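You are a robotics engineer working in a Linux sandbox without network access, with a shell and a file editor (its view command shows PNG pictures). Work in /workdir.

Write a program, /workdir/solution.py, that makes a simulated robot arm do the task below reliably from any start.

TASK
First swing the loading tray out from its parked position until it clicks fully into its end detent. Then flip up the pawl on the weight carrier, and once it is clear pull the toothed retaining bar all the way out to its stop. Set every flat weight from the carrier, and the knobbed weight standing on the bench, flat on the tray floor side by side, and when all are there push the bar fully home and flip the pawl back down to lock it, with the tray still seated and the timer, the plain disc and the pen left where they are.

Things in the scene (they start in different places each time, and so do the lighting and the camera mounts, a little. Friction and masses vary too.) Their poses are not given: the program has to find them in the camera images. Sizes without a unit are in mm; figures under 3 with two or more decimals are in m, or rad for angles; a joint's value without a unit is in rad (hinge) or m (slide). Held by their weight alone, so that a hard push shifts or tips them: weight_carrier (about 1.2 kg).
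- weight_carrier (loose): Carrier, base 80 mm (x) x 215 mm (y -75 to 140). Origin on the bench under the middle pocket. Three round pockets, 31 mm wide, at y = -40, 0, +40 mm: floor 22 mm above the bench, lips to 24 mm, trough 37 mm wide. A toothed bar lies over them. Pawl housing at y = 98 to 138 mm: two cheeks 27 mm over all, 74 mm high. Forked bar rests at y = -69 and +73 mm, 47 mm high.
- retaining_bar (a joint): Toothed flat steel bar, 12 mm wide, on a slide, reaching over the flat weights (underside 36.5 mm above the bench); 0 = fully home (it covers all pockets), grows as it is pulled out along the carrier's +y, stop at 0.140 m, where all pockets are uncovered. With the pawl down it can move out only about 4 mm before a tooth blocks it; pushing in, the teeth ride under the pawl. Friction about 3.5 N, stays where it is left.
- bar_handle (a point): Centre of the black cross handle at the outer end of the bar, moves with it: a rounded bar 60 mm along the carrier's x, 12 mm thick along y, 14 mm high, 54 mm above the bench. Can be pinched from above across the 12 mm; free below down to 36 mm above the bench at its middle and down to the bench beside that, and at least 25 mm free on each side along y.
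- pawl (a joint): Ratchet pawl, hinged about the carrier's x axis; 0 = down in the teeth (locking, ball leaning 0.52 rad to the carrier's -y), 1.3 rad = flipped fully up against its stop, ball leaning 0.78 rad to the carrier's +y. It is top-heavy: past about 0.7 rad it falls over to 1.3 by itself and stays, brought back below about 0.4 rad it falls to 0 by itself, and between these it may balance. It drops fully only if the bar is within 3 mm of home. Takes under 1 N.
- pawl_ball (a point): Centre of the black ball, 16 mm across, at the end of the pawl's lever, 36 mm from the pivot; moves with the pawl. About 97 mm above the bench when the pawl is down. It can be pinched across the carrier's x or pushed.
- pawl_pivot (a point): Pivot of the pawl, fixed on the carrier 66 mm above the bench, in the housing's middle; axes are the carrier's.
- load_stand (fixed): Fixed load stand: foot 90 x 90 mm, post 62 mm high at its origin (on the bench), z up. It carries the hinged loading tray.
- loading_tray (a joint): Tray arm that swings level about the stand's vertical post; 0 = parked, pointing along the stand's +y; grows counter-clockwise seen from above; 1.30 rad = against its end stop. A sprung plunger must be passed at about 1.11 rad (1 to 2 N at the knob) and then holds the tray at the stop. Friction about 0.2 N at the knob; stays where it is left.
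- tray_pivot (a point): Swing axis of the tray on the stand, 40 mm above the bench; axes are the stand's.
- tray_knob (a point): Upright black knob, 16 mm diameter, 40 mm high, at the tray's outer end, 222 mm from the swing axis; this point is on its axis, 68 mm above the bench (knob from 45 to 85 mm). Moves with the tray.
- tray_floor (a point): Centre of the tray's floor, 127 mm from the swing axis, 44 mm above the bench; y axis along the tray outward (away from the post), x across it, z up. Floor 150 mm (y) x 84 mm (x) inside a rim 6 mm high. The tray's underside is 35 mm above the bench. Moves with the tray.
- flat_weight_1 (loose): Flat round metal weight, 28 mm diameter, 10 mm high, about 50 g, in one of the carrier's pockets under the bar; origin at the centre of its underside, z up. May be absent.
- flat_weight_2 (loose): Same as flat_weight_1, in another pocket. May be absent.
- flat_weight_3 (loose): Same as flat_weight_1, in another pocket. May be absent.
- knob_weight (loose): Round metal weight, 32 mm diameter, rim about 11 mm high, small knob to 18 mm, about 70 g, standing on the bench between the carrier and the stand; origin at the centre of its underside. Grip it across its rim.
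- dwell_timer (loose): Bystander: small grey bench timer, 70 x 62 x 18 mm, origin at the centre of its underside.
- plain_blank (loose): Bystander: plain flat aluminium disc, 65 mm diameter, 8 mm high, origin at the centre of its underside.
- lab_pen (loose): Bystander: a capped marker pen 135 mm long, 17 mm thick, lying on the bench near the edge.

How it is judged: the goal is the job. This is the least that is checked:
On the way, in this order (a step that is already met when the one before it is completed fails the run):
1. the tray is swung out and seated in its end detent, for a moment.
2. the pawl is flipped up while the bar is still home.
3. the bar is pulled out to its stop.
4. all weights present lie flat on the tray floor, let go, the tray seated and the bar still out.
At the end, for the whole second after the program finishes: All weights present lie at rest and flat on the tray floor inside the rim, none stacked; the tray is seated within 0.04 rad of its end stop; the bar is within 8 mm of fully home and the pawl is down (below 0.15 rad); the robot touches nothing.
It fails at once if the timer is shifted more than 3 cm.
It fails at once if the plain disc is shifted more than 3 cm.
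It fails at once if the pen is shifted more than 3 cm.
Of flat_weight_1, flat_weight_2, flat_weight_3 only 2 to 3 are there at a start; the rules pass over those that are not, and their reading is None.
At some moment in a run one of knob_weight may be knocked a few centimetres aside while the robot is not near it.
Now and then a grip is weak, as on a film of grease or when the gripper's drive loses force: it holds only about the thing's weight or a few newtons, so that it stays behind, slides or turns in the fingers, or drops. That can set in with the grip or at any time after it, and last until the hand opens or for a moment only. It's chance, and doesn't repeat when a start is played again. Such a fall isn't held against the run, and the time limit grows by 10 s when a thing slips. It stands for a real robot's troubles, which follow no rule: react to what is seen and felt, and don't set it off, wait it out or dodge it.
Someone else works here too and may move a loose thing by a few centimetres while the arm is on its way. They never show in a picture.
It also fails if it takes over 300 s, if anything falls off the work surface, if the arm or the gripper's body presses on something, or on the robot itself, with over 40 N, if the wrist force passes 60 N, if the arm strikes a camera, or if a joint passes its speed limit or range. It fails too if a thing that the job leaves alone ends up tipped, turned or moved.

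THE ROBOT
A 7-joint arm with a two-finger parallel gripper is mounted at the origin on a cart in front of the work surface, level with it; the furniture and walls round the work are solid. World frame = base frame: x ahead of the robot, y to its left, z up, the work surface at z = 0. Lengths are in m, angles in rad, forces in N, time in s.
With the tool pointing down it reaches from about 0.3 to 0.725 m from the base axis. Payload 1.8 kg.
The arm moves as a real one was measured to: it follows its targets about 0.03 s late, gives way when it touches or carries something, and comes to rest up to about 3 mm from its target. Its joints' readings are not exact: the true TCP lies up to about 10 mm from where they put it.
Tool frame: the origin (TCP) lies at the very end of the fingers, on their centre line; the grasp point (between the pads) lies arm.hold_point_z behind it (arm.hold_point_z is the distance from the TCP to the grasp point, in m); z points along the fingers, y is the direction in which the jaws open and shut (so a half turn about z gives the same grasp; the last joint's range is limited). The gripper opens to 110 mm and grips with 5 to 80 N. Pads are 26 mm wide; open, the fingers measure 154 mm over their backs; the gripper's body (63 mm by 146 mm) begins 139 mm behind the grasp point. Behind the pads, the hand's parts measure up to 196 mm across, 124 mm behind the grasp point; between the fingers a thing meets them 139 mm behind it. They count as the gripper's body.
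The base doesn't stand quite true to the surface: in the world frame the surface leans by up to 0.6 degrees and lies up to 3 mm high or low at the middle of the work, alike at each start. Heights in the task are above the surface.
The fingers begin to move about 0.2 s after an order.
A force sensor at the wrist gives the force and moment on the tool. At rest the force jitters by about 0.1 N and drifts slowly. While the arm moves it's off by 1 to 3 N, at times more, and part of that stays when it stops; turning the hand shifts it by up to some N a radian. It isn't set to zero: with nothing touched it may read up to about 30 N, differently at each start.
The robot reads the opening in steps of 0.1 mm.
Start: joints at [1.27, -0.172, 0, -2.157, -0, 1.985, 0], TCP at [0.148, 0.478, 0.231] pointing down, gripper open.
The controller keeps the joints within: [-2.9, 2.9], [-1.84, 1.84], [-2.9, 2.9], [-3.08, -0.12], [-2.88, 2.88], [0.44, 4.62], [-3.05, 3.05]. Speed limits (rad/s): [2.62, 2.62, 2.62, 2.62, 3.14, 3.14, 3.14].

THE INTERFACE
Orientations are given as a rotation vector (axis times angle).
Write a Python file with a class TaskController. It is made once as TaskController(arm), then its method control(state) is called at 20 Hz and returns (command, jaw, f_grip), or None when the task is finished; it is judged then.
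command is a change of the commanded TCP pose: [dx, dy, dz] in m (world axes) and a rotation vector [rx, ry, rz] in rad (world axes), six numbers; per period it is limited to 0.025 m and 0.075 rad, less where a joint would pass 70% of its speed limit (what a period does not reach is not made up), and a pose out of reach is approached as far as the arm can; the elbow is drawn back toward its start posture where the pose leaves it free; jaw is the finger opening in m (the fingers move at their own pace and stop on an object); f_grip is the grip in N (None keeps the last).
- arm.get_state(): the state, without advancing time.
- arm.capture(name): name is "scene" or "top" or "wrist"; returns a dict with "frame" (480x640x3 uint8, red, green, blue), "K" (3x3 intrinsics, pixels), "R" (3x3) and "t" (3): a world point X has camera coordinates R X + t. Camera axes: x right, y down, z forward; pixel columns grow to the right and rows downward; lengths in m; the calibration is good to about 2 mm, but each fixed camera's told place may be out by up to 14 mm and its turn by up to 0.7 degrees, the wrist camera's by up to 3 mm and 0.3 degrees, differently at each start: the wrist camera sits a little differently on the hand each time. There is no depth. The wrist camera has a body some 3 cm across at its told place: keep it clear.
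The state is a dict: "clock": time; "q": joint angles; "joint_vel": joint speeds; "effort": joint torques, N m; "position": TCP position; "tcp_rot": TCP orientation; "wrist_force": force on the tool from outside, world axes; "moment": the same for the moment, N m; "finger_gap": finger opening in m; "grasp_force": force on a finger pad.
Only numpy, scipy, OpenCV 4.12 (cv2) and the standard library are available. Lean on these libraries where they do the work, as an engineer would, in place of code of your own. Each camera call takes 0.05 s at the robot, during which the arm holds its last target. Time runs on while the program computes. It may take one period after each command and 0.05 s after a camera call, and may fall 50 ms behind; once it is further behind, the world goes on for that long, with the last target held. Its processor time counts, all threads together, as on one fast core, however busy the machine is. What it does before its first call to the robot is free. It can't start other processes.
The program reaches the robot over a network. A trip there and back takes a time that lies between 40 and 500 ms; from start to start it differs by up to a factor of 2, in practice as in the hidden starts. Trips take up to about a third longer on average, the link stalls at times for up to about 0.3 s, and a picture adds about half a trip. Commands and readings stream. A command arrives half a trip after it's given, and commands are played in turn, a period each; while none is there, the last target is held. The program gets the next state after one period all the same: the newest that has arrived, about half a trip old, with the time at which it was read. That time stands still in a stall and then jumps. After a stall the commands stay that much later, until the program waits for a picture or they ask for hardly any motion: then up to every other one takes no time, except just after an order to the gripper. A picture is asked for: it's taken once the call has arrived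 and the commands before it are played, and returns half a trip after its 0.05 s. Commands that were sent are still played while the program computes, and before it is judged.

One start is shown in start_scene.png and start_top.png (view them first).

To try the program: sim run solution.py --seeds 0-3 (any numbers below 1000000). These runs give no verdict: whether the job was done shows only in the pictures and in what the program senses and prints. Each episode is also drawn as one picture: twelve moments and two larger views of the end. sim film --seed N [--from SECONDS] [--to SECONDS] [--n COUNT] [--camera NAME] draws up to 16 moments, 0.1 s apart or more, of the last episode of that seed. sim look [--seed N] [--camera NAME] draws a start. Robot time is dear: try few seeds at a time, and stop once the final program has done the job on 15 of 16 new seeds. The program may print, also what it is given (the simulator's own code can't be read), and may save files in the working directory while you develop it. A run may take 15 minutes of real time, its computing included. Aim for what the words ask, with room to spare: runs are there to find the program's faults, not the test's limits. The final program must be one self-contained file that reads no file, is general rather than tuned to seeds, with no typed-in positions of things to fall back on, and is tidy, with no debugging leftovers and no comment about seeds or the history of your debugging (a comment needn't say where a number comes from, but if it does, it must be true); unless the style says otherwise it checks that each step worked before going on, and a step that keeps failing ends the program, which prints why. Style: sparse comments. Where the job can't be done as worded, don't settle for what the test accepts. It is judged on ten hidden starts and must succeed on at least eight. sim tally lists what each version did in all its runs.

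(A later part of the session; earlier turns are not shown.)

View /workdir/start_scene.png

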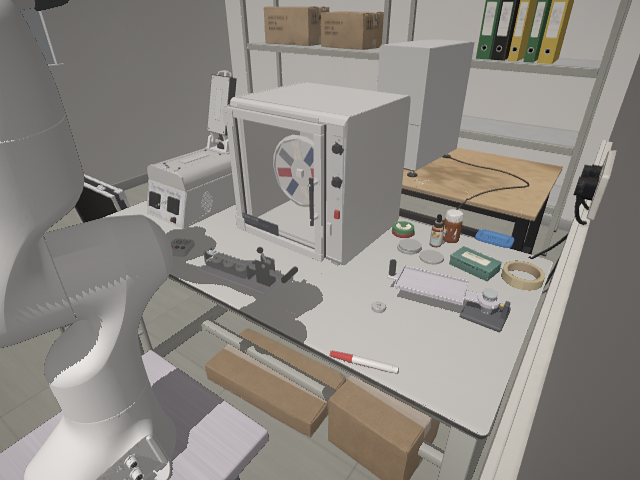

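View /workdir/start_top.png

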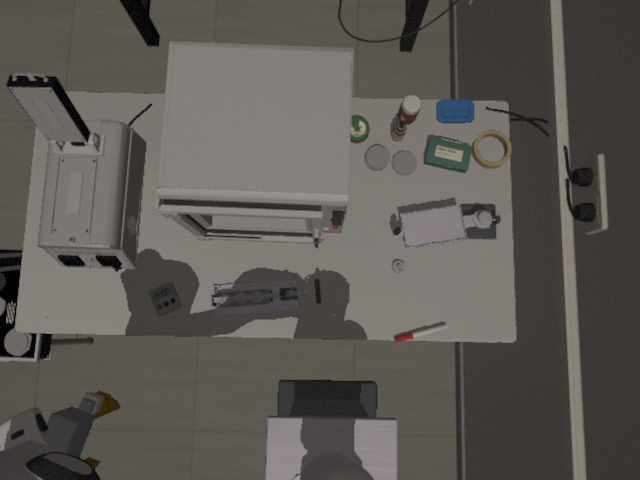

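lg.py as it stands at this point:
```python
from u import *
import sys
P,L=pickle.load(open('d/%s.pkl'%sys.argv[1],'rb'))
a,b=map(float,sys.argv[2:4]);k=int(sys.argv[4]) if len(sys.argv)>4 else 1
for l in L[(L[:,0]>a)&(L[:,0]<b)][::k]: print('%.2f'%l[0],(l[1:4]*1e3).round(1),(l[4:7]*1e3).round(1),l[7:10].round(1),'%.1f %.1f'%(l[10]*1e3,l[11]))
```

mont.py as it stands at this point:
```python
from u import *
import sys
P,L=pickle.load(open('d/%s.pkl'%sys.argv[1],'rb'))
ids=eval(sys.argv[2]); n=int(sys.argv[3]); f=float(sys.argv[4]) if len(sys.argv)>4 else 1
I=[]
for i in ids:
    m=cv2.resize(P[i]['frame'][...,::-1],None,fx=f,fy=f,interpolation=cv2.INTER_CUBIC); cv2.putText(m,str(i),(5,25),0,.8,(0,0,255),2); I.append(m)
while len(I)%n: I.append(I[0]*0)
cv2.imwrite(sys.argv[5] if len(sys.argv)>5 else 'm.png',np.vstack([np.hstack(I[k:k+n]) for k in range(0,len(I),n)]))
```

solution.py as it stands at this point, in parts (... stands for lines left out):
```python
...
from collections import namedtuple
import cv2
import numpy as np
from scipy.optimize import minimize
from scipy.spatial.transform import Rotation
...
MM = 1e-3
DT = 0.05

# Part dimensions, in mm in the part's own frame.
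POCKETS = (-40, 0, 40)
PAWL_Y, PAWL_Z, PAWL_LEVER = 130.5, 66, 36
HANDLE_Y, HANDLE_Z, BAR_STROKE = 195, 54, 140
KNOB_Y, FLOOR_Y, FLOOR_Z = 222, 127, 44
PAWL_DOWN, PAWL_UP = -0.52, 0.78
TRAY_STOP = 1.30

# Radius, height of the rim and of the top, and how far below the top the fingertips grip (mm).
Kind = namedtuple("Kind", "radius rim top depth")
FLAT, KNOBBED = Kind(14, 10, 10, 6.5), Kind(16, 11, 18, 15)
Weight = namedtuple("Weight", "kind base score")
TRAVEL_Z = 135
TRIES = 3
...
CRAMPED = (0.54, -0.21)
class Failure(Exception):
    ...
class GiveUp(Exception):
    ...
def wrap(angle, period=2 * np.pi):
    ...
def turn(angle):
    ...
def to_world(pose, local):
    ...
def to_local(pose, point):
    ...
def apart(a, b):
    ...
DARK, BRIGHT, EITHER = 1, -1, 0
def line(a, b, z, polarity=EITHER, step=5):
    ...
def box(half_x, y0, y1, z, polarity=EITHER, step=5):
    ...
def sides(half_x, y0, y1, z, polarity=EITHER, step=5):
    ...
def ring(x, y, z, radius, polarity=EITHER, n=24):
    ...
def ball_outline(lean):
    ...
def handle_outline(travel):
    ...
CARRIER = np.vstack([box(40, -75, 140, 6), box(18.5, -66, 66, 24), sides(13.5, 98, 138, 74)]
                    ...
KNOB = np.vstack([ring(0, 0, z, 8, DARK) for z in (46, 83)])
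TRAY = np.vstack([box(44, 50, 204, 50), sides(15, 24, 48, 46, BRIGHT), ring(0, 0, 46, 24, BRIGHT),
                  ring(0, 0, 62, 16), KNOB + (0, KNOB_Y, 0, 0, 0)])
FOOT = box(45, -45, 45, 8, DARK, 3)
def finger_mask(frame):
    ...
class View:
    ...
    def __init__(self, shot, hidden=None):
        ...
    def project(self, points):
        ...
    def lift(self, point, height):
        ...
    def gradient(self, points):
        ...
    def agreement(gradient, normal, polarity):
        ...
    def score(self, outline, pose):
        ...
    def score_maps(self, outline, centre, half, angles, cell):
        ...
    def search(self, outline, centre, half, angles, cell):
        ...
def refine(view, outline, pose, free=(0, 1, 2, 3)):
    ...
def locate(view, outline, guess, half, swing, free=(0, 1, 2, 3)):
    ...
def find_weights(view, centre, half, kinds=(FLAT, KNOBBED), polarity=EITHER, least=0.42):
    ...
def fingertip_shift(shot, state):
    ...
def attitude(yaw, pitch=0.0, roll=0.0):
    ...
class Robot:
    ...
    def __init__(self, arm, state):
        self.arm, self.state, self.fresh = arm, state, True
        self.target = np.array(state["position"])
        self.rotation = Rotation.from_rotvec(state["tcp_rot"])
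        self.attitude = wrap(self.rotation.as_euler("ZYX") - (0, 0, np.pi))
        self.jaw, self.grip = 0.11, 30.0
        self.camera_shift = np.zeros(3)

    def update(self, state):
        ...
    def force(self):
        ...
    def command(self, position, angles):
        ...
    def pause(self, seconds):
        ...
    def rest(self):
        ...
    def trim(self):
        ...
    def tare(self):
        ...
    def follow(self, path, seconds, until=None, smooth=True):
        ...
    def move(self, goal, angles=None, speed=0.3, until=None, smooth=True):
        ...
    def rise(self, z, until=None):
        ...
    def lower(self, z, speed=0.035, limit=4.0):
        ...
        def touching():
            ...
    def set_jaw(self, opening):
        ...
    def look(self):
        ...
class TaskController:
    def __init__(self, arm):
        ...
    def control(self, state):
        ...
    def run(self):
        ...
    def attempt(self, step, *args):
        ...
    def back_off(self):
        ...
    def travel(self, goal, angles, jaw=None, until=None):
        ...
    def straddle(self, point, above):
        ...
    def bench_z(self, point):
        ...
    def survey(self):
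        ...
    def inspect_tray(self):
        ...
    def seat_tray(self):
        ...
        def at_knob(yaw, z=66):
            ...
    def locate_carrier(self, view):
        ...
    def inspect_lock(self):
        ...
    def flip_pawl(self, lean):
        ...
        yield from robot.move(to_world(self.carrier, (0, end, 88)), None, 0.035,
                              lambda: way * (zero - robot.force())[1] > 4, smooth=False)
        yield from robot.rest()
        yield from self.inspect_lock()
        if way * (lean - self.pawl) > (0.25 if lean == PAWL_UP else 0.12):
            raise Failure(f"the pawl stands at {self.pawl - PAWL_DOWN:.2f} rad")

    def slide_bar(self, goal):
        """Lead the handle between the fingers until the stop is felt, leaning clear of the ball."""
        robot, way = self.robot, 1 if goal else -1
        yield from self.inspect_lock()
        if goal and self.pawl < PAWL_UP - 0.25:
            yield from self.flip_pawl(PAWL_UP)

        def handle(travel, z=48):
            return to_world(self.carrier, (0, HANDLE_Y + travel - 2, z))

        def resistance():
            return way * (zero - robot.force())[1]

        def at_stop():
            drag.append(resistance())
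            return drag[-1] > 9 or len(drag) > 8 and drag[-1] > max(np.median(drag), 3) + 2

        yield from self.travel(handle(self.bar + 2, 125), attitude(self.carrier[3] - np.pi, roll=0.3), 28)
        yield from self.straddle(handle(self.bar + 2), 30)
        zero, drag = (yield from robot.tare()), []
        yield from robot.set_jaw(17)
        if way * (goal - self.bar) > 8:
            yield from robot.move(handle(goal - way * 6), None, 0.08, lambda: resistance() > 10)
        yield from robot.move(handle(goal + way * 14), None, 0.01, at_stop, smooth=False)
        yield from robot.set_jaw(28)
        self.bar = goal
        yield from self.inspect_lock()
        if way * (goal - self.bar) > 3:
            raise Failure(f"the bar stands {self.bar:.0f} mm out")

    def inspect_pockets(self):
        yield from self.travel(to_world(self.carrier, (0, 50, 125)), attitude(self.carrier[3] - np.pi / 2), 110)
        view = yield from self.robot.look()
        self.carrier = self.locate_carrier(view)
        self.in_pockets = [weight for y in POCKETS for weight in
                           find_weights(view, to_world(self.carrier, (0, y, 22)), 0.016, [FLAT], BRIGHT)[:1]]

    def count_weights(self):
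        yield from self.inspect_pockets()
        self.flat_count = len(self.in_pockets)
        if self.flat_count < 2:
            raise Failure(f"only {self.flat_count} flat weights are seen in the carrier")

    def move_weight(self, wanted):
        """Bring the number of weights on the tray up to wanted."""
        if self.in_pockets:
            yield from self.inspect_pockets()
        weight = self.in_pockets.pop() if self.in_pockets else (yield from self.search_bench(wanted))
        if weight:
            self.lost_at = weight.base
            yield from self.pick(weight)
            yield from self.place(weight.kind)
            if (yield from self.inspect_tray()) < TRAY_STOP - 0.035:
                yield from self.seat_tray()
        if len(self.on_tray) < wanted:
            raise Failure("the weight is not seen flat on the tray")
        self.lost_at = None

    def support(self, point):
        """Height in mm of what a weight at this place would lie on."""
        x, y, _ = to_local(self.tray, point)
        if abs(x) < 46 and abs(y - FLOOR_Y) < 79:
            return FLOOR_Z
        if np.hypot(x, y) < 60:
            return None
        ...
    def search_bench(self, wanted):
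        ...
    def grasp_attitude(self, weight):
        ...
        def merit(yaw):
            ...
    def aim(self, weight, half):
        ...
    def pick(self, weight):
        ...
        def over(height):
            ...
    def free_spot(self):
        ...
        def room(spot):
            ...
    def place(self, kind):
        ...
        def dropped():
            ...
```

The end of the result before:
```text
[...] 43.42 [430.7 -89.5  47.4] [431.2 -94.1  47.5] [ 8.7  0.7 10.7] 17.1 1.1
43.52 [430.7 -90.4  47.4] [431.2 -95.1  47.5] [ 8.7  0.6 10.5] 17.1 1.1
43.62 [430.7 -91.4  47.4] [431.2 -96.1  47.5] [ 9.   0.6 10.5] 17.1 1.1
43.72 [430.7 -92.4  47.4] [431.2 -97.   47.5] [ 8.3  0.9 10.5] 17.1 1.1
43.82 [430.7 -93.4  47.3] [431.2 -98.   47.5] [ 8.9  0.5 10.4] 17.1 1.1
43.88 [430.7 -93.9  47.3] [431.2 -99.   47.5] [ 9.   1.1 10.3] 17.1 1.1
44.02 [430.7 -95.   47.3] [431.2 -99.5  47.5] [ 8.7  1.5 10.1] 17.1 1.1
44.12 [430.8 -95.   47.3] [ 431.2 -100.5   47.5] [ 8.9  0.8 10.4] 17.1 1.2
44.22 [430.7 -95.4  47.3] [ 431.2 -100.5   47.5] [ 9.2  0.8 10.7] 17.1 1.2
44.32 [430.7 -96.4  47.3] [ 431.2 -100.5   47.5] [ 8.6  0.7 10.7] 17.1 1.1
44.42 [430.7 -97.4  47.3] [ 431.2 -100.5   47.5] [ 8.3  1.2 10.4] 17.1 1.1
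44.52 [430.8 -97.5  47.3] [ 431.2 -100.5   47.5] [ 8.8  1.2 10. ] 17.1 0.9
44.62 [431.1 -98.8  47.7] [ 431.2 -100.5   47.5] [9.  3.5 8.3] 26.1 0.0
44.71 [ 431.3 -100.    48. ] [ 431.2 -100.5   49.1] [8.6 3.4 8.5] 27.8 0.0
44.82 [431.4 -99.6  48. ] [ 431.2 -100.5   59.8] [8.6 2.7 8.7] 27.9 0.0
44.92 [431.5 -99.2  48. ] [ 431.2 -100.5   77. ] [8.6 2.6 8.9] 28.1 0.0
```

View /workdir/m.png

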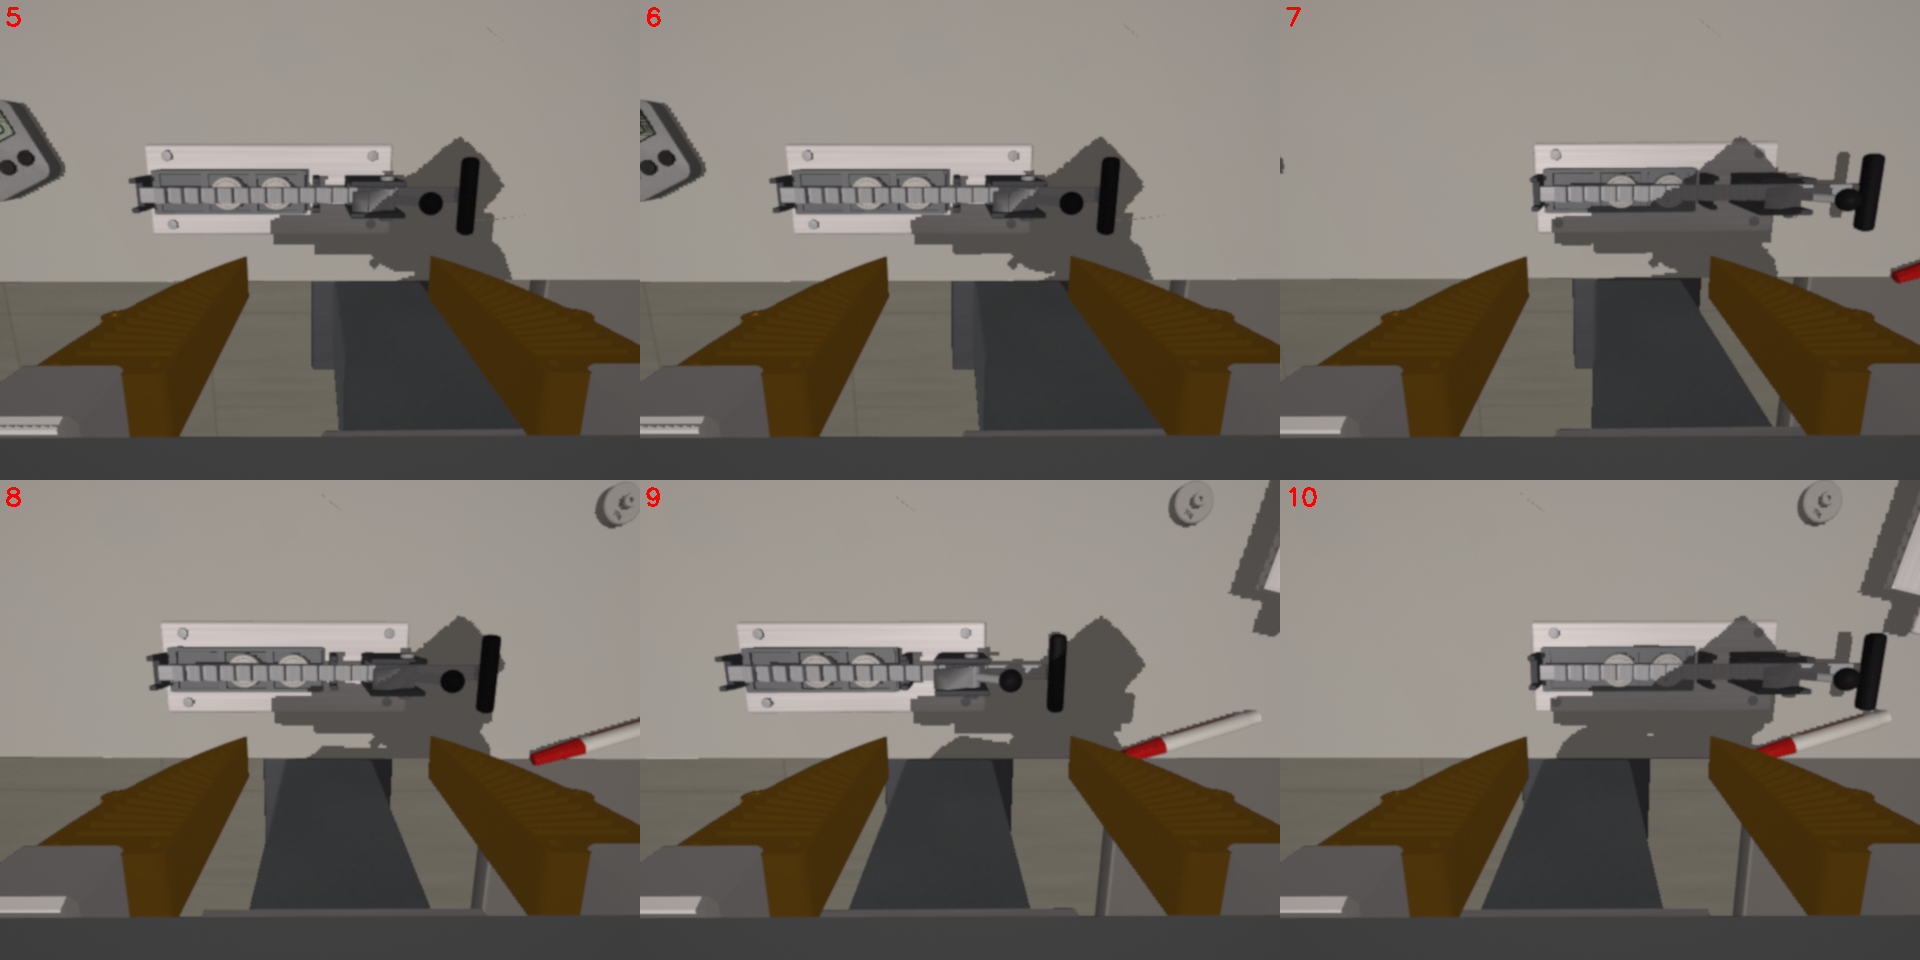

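```bash
cd /workdir; python3 - <<'E'
s=open('solution.py').read()
a=s.index("    def slide_bar(");b=s.index("    def inspect_pockets(")
s=s[:a]+'''    def slide_bar(self, goal):
        """Feed the bar hand over hand, close to the housing, where it can be pressed down on."""
        robot = self.robot
        yield from self.inspect_lock()
        if goal and self.pawl < PAWL_UP - 0.25:
            yield from self.flip_pawl(PAWL_UP)
        stages = np.linspace(self.bar, goal, 2 + int(abs(goal - self.bar) / 37))
        for index, (first, last) in enumerate(zip(stages, stages[1:])):
            by_handle = min(first, last) < 22
            y = HANDLE_Y + first if by_handle else SHAFT_Y + max(0, first - last)
            point = to_world(self.carrier, (0, y, 31))
            if index == 0:
                yield from self.travel(point + (0, 0, 94 * MM), attitude(self.carrier[3] - np.pi / 2), 76)
                yield from self.straddle(point, 38)
            yield from robot.move(point)
            yield from robot.trim()
            yield from self.stroke(1 if goal else -1, abs(last - first) + (3 if last == goal else 0))
            view = yield from robot.look()
            pose, score = locate(view, np.vstack([HOUSING, ball_outline(self.pawl)]), self.carrier, 0.045, 0, (0, 1))
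            if score > 0.25 and apart(pose, self.carrier) > 7 * MM:
                self.carrier = pose
                raise Failure("the carrier slid along with the bar")
        self.bar = goal
        yield from self.inspect_lock()
        if (goal - self.bar if goal else self.bar) > 3:
            raise Failure(f"the bar stands {self.bar:.0f} mm out")

    def stroke(self, way, length):
        """The bar drags more than the carrier's weight holds, so press down, short of tipping it."""
        robot = self.robot
        zero = yield from robot.tare()
        gap = yield from robot.set_jaw(0)
        start = to_local(self.carrier, robot.state["position"])
        aim = to_local(self.carrier, robot.target)
        trouble = None if min(abs(gap - 12), abs(gap - 60)) < 4 else f"the fingers shut to {gap:.0f} mm"
        periods = 0
        while not trouble:
            here = to_local(self.carrier, robot.state["position"])
            left = length - way * (here[1] - start[1])
            force = robot.force() - zero
            if left < 0.5 or way * force[0] > 9:
                break
            press = min(14, (700 if way > 0 else 950) / (here[1] - BASE_END))
            sink = np.clip(0.08 * (press + force[2]), -0.6, 0.6)
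            aim[2] -= sink if here[2] > start[2] - 3 else min(sink, 0)
            periods += 1
            if periods > 12:
                aim[1] += way * np.clip(0.12 * left, 0.4, 1.6)
            if periods > 120:
                trouble = "the bar does not move"
            yield robot.command(to_world(self.carrier, aim), robot.attitude)
            while not robot.fresh:
                yield np.zeros(6)
        start[1] = to_local(self.carrier, robot.state["position"])[1]
        yield from robot.move(to_world(self.carrier, start))
        yield from robot.set_jaw(76)
        if trouble:
            raise Failure(trouble)

'''+s[b:]
s=s.replace("KNOB_Y, FLOOR_Y,","BASE_END, SHAFT_Y = 140, 189\nKNOB_Y, FLOOR_Y,",1)
s=s.replace("KNOB = np","HOUSING = CARRIER[CARRIER[:, 1] > 60]\nKNOB = np",1).replace("0.11, 30.0","0.11, 40.0")
open('solution.py','w').write(s)
E
cat >> dbg_tail.py <<'E'
def _st(s,r):
    L=np.array(_L[-130:]); L=L[np.nonzero(np.diff(L[:,12])<0)[0][-1]:]; z=L[0,7:10]; M=L[(L[:,12]==0)&(abs(L[:,2]-L[0,2])>.004)]
    if not len(M): return 'none'
    return 'F med',np.median(M[:,7:10]-z,0).round(1),'max',abs(M[:,7:10]-z).max(0).round(1),'moved',((L[-1,1:4]-L[0,1:4])*1e3).round(1),'sink %.1f gap %.1f'%((L[0,3]-M[:,3].min())*1e3,M[0,10]*1e3)
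_wrap(_T,'stroke',_st)
E
cat solution.py dbg_tail.py > dbg.py; time sim run dbg.py --seeds 0; cat $(ls -t d/r*.txt|head -1)
```

```text
seed 0: ran (95.16 s, 5.93 s of it while the program computed)
  peaks (forces smoothed over 0.04 s; joint_speed as a share of its limit): {'wrist_N': 15.88, 'joint_speed': 0.41}; upsets: ['knob_weight knocked at 46.7 s']
  printed:
    66 s, slide_bar: the bar stands 120 mm out
    78 s, slide_bar: the carrier slid along with the bar
    92 s, slide_bar: the carrier slid along with the bar
    Stopped: slide_bar: the carrier slid along with the bar (3 tries)
    log r6931
seed 0 drawn, picture: /workdir/pics/film_5_0.png
1 run
   0.1 [1] survey (array([0.4363, 0.2436, 0.    , 3.1334]), array([ 0.6858, -0.3408,  0.    ,  0.2389]), array([0.0007, 0.0017, 0.    ]))
   8.2 [2] locate 204 [ 0.6888 -0.3382  0.0058  0.2451] 0.61
   8.2 [2] weights
   8.2 [2] inspect_tray ('0.189', [])
  13.9 [2] lower (None, array([ 0.6349, -0.1228,  0.0764]))
  23.0 [3] locate 204 [ 0.6877 -0.3385  0.006   1.3582] 0.62
  23.0 [3] weights
  23.0 [3] inspect_tray ('1.302', [])
  26.9 [4] locate 232 [0.4309 0.2452 0.0004 3.1453] 0.62
  26.9 [4] inspect_lock pawl -0.02 bar 0.5
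  30.7 [4] lower (None, array([0.4303, 0.1221, 0.0997]))
  34.8 [5] locate 232 [0.4309 0.2452 0.0008 3.1437] 0.63
  34.8 [5] inspect_lock pawl 1.30 bar 0.0
  35.7 [6] locate 232 [0.4309 0.2456 0.0007 3.1441] 0.64
  35.7 [6] inspect_lock pawl 1.32 bar 0.5
  41.1 [6] lower (None, array([0.4304, 0.05  , 0.0351]))
  45.8 [6] stroke ('F med', array([ 3.5, -2.5, -9.4]), 'max', array([ 5.2,  4.3, 14.9]), 'moved', array([  0.8, -33.7,  -0.2]), 'sink 0.7 gap 57.1')
  46.1 [7] locate 113 [0.4332 0.2455 0.0008 3.1436] 0.52
  51.8 [7] stroke ('F med', array([ 3.9, -0.9, -9.9]), 'max', array([ 5.1,  3.2, 15.8]), 'moved', array([  1.2, -33.7,  -0.7]), 'sink 0.7 gap 9.2')
  52.0 [8] locate 113 [0.4327 0.2448 0.0008 3.1436] 0.56
  57.2 [8] stroke ('F med', array([ 3.1, -1.8, -9.5]), 'max', array([ 3.8,  4.2, 14.8]), 'moved', array([  1.1, -33.8,  -0.6]), 'sink 0.7 gap 9.2')
  57.5 [9] locate 113 [0.4321 0.2445 0.0008 3.1436] 0.56
  62.9 [9] stroke ('F med', array([ 3.4, -1.8, -9.5]), 'max', array([ 4.9,  3.9, 15.2]), 'moved', array([  1. , -37. ,  -0.7]), 'sink 0.7 gap 9.3')
  63.2 [10] locate 113 [0.4324 0.2425 0.0008 3.1436] 0.55
  66.4 [11] locate 232 [0.429  0.245  0.0009 3.1517] 0.62
  66.4 [11] inspect_lock pawl 1.36 bar 120.0
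  68.2 [12] locate 232 [0.4291 0.2439 0.0023 3.1517] 0.61
  68.2 [12] inspect_lock pawl 1.30 bar 117.0
  73.2 [12] lower (None, array([0.4306, 0.055 , 0.0359]))
  77.7 [12] stroke ('F med', array([  5.7,  -0. , -12.8]), 'max', array([ 6.8,  0.8, 13.4]), 'moved', array([  1.6, -25.6,   0. ]), 'sink 0.6 gap 9.3')
  78.0 [13] locate 113 [0.4328 0.2149 0.0019 3.152 ] 0.56
  81.8 [14] locate 232 [0.4322 0.2178 0.0013 3.1414] 0.61
  81.8 [14] inspect_lock pawl 1.32 bar 118.0
  87.5 [14] lower (None, array([0.4313, 0.0288, 0.0352]))
  91.9 [14] stroke ('F med', array([  5.4,  -0.3, -11.4]), 'max', array([ 6.4,  1.2, 13.6]), 'moved', array([  1.1, -24.1,  -0.1]), 'sink 0.5 gap 9.3')
  92.4 [15] locate 113 [0.4357 0.1898 0.0012 3.1413] 0.62

real	1m18.548s
user	0m0.013s
sys	0m0.021s
```

```bash
cd /workdir; python3 lg.py r6931 41.2 45.8 2; echo; python3 lg.py r6931 58.5 63 2; python3 mont.py r6931 '[7,8,9,10,11,14]' 3
```

View /workdir/m.png

```text
41.25 [430.4  50.   31.6] [431.3  50.1  31.8] [ 5.6  0.8 10.3] 76.0 0.0
41.35 [430.6  50.   31.1] [431.3  50.1  31.8] [5.9 0.9 9.4] 76.0 0.0
41.45 [430.8  50.   31.2] [431.3  50.1  31.8] [5.8 0.9 9.2] 76.0 0.0
41.55 [430.9  50.   31.3] [431.3  50.1  31.8] [5.9 0.5 9.3] 76.0 0.0
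41.65 [431.7  50.2  31.7] [431.3  50.1  31.8] [5.8 0.7 9.5] 76.0 0.0
41.75 [431.8  50.2  31.8] [431.3  50.1  31.8] [6.2 0.7 9.4] 76.0 0.0
41.85 [431.8  50.2  31.8] [431.3  50.1  31.8] [6.  0.4 9.5] 76.0 0.0
41.95 [431.8  50.2  31.8] [431.3  50.1  31.8] [5.8 0.7 9.4] 76.0 0.0
42.05 [431.8  50.2  31.8] [431.3  50.1  31.8] [6.  0.8 9.4] 76.0 0.0
42.15 [431.8  50.2  31.8] [431.3  50.1  31.8] [6.  0.7 9.4] 76.0 0.0
42.25 [431.8  50.2  31.8] [431.3  50.1  31.8] [5.9 0.9 9.5] 76.0 0.0
42.35 [431.8  50.2  31.8] [431.3  50.1  31.8] [5.8 0.8 9.5] 76.0 0.0
42.45 [431.8  50.2  31.8] [431.3  50.1  31.8] [5.8 0.8 9.5] 75.4 0.0
42.55 [431.9  50.2  31.9] [431.3  50.1  31.8] [ 5.6  1.3 10.1] 57.1 40.0
42.65 [431.9  50.2  31.9] [431.3  50.1  31.8] [ 5.7  1.2 10. ] 57.1 40.0
42.75 [431.9  50.2  31.9] [431.3  50.1  31.2] [ 6.   1.1 10.3] 57.1 40.0
42.85 [431.9  50.2  31.9] [431.3  50.1  30. ] [ 5.8  1.3 10.1] 57.1 40.0
42.95 [431.9  50.2  31.8] [431.3  50.1  28.8] [5.9 1.3 8.4] 57.1 40.0
43.05 [431.9  50.2  31.7] [431.3  50.1  27.6] [5.8 0.4 5.6] 57.1 40.0
43.14 [431.9  50.2  31.6] [431.3  50.1  26.6] [ 5.8 -0.5  2.7] 57.1 40.0
43.25 [432.   50.1  31.5] [431.3  50.1  26. ] [ 5.3 -1.1 -0.1] 57.1 40.0
43.35 [432.   50.1  31.4] [431.3  48.5  25.7] [ 5.5 -1.4 -1.4] 57.1 40.1
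43.45 [432.1  50.1  31.4] [431.3  45.3  25.4] [ 7.8 -1.5 -1.6] 57.1 40.1
43.55 [432.3  49.7  31.3] [431.3  42.1  25.3] [10.1 -1.9 -2.3] 57.1 40.1
43.65 [432.4  47.1  31.2] [431.3  38.9  25.4] [ 9.8 -2.3 -4.2] 57.1 40.1
43.75 [432.5  43.5  31.1] [431.3  35.7  26. ] [ 9.8 -3.6 -5.5] 57.1 40.1
43.85 [432.7  40.3  31.1] [431.3  32.5  26.5] [ 9.6 -3.2 -4.6] 57.1 40.1
43.88 [432.7  39.6  31.1] [431.3  30.9  26.8] [ 9.1 -2.4 -4.2] 57.1 40.1
44.05 [432.7  35.5  31.2] [431.3  29.3  26.9] [ 8.4 -2.4 -2.6] 57.1 40.1
44.15 [432.7  34.9  31.2] [431.3  26.1  27.2] [ 9.2 -2.  -2.1] 57.1 40.0
44.25 [432.7  34.1  31.2] [431.3  22.9  27.5] [10.  -1.6 -1.5] 57.1 40.0
44.35 [432.7  31.   31.2] [431.3  19.7  27.5] [10.1 -2.9  0.2] 57.1 40.0
44.45 [432.7  27.   31.2] [431.4  16.7  27.5] [11.1 -2.   0.3] 57.1 40.0
44.55 [432.7  23.7  31.2] [431.4  14.5  27.6] [ 9.4 -1.4  0.2] 57.1 40.0
44.65 [432.7  21.   31.2] [431.4  13.   27.8] [ 8.8 -1.1 -0. ] 57.1 40.0
44.75 [432.7  18.5  31.2] [431.4  12.1  27.8] [ 9.4 -1.7  1.4] 57.1 40.0
44.85 [432.7  16.9  31.2] [431.4  11.3  27.9] [ 9.8 -1.3  1.2] 57.1 40.0
44.95 [432.7  15.9  31.2] [431.4  10.5  28. ] [ 9.5 -0.9  1.6] 57.1 40.0
45.05 [432.7  15.2  31.2] [431.7  13.   29.9] [ 8.9 -1.   1.1] 57.1 40.0
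45.15 [432.7  14.3  31.2] [432.   15.6  31.9] [ 8.7 -1.5  1.8] 57.1 40.0
45.25 [432.8  14.3  31.4] [432.   15.6  31.9] [ 5.1 -0.4  6.7] 57.1 40.0
45.35 [432.8  14.4  31.6] [432.   15.6  31.9] [2.9 0.2 9.1] 57.1 40.0
45.45 [432.7  14.8  31.6] [432.   15.6  31.9] [3.  0.1 9.5] 57.1 40.0
45.55 [432.7  14.8  31.6] [432.   15.6  31.9] [4.5 0.3 9.9] 60.2 0.3
45.65 [432.7  15.9  31.6] [432.   15.6  31.9] [6.2 0.6 9.8] 73.9 0.0
45.75 [432.7  16.5  31.6] [432.   15.6  31.9] [6.2 0.6 9.3] 75.7 0.0

58.54 [431.3  56.8  31.8] [431.3  56.6  31.8] [5.8 0.7 9.2] 76.0 0.0
58.64 [431.3  56.8  31.8] [431.3  56.6  31.8] [5.8 0.9 9.4] 76.0 0.0
58.74 [431.3  56.8  31.8] [431.3  56.6  31.8] [5.9 0.7 9.1] 76.0 0.0
58.84 [431.3  56.9  31.8] [431.3  56.6  31.8] [6.2 0.9 9.4] 76.0 0.0
58.94 [431.3  56.9  31.8] [431.3  56.6  31.8] [6.2 0.8 9.2] 76.0 0.0
59.04 [431.3  56.9  31.8] [431.3  56.6  31.8] [6.  0.8 9.2] 76.0 0.0
59.14 [431.3  56.9  31.8] [431.3  56.6  31.8] [5.9 0.9 9.5] 75.4 0.0
59.24 [431.3  56.9  31.8] [431.3  56.6  31.8] [6.1 0.9 9.3] 47.0 0.0
59.34 [431.5  56.9  31.9] [431.3  56.6  31.8] [6.4 1.7 5.9] 10.2 12.3
59.44 [431.4  56.9  31.9] [431.3  56.6  31.8] [5.9 1.1 9.4] 9.3 40.0
59.54 [431.4  56.9  31.9] [431.3  56.6  31.2] [5.9 1.  9.4] 9.3 40.0
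59.64 [431.3  56.9  31.9] [431.3  56.6  30. ] [5.8 1.1 8.1] 9.3 40.0
59.74 [431.3  56.9  31.8] [431.3  56.6  28.8] [5.8 0.5 5.3] 9.3 40.0
59.84 [431.3  56.9  31.7] [431.3  56.6  27.7] [ 5.7 -0.4  2.3] 9.3 40.0
59.94 [431.3  56.9  31.7] [431.3  56.6  26.9] [ 5.3 -1.3 -0.5] 9.3 40.0
60.04 [431.3  56.9  31.6] [431.3  56.6  26.5] [ 5.5 -1.3 -1.9] 9.3 40.0
60.14 [431.4  56.9  31.6] [431.3  55.   26.2] [ 5.2 -1.5 -3. ] 9.3 40.0
60.24 [431.5  56.8  31.6] [431.3  51.8  26. ] [ 8.2 -1.7 -3.2] 9.3 40.0
60.34 [431.9  56.3  31.5] [431.3  48.6  25.8] [10.1 -1.3 -3.7] 9.3 40.0
60.44 [432.1  53.7  31.5] [431.3  45.4  25.7] [ 9.9 -2.7 -4.4] 9.3 40.0
60.54 [432.3  50.2  31.4] [431.3  42.2  26. ] [ 9.5 -2.8 -5.8] 9.3 40.0
60.64 [432.5  46.9  31.3] [431.3  39.   26.4] [ 9.5 -2.8 -5.3] 9.3 40.0
60.74 [432.7  43.9  31.2] [431.3  35.8  26.8] [ 9.8 -2.6 -4.5] 9.3 40.0
60.84 [432.7  40.8  31.1] [431.3  32.6  27.3] [ 9.6 -2.  -4. ] 9.3 40.0
60.94 [432.8  37.5  31.3] [431.3  29.4  27.6] [ 9.6 -1.  -3.2] 9.3 40.0
61.04 [432.9  34.4  31.3] [431.3  26.2  27.9] [ 9.3 -1.6 -1.5] 9.3 40.0
61.14 [432.9  31.2  31.3] [431.3  23.2  28. ] [ 9.5 -1.2 -1. ] 9.3 40.0
61.24 [433.   28.1  31.3] [431.3  20.8  28.1] [ 9.5 -0.3  0.1] 9.3 40.0
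61.34 [433.   25.4  31.3] [431.3  19.2  28.2] [10.  -0.8 -0.1] 9.3 40.0
61.44 [433.1  23.5  31.3] [431.3  18.   28.3] [ 8.8 -0.9  0.2] 9.3 40.0
61.54 [433.1  22.4  31.3] [431.4  17.1  28.4] [ 9.3 -0.7  0.9] 9.3 40.0
61.64 [433.1  21.6  31.3] [431.4  16.3  28.4] [ 9.4 -0.5  1.3] 9.3 40.0
61.71 [433.1  21.1  31.3] [431.4  15.5  28.3] [ 9.5 -0.5  1.3] 9.3 40.0
61.84 [433.2  20.1  31.3] [431.4  14.7  28.3] [10.4 -0.3  1.3] 9.3 40.0
61.93 [433.   19.8  31.2] [431.4  13.9  28.3] [10.7 -0.4  1. ] 9.3 40.0
62.04 [433.1  19.3  31.2] [431.4  14.4  28.9] [11.  -0.4  1.1] 9.3 40.0
62.14 [433.2  18.4  31.3] [431.4  18.4  31.4] [10.   0.   1.6] 9.3 40.0
62.24 [433.3  18.4  31.5] [431.4  19.3  31.9] [5.5 1.  7.4] 9.3 40.0
62.34 [433.2  18.5  31.5] [431.4  19.3  31.9] [3.7 0.7 8.1] 9.3 40.0
62.44 [433.1  18.6  31.5] [431.4  19.3  31.9] [3.8 0.9 8.3] 9.3 40.0
62.54 [433.   18.7  31.5] [431.4  19.3  31.9] [5.6 0.7 9. ] 16.2 0.0
62.64 [432.4  19.9  31.2] [431.4  19.3  31.9] [6.2 0.7 9. ] 51.5 0.0
62.74 [432.3  20.2  31.1] [431.4  19.3  31.9] [5.7 0.8 9.3] 72.9 0.0
62.84 [432.3  19.9  31.1] [431.4  19.3  31.9] [5.7 0.7 9.3] 75.6 0.0
62.94 [432.3  19.8  31.1] [431.4  19.3  31.9] [6.1 0.7 9.3] 76.0 0.0
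```

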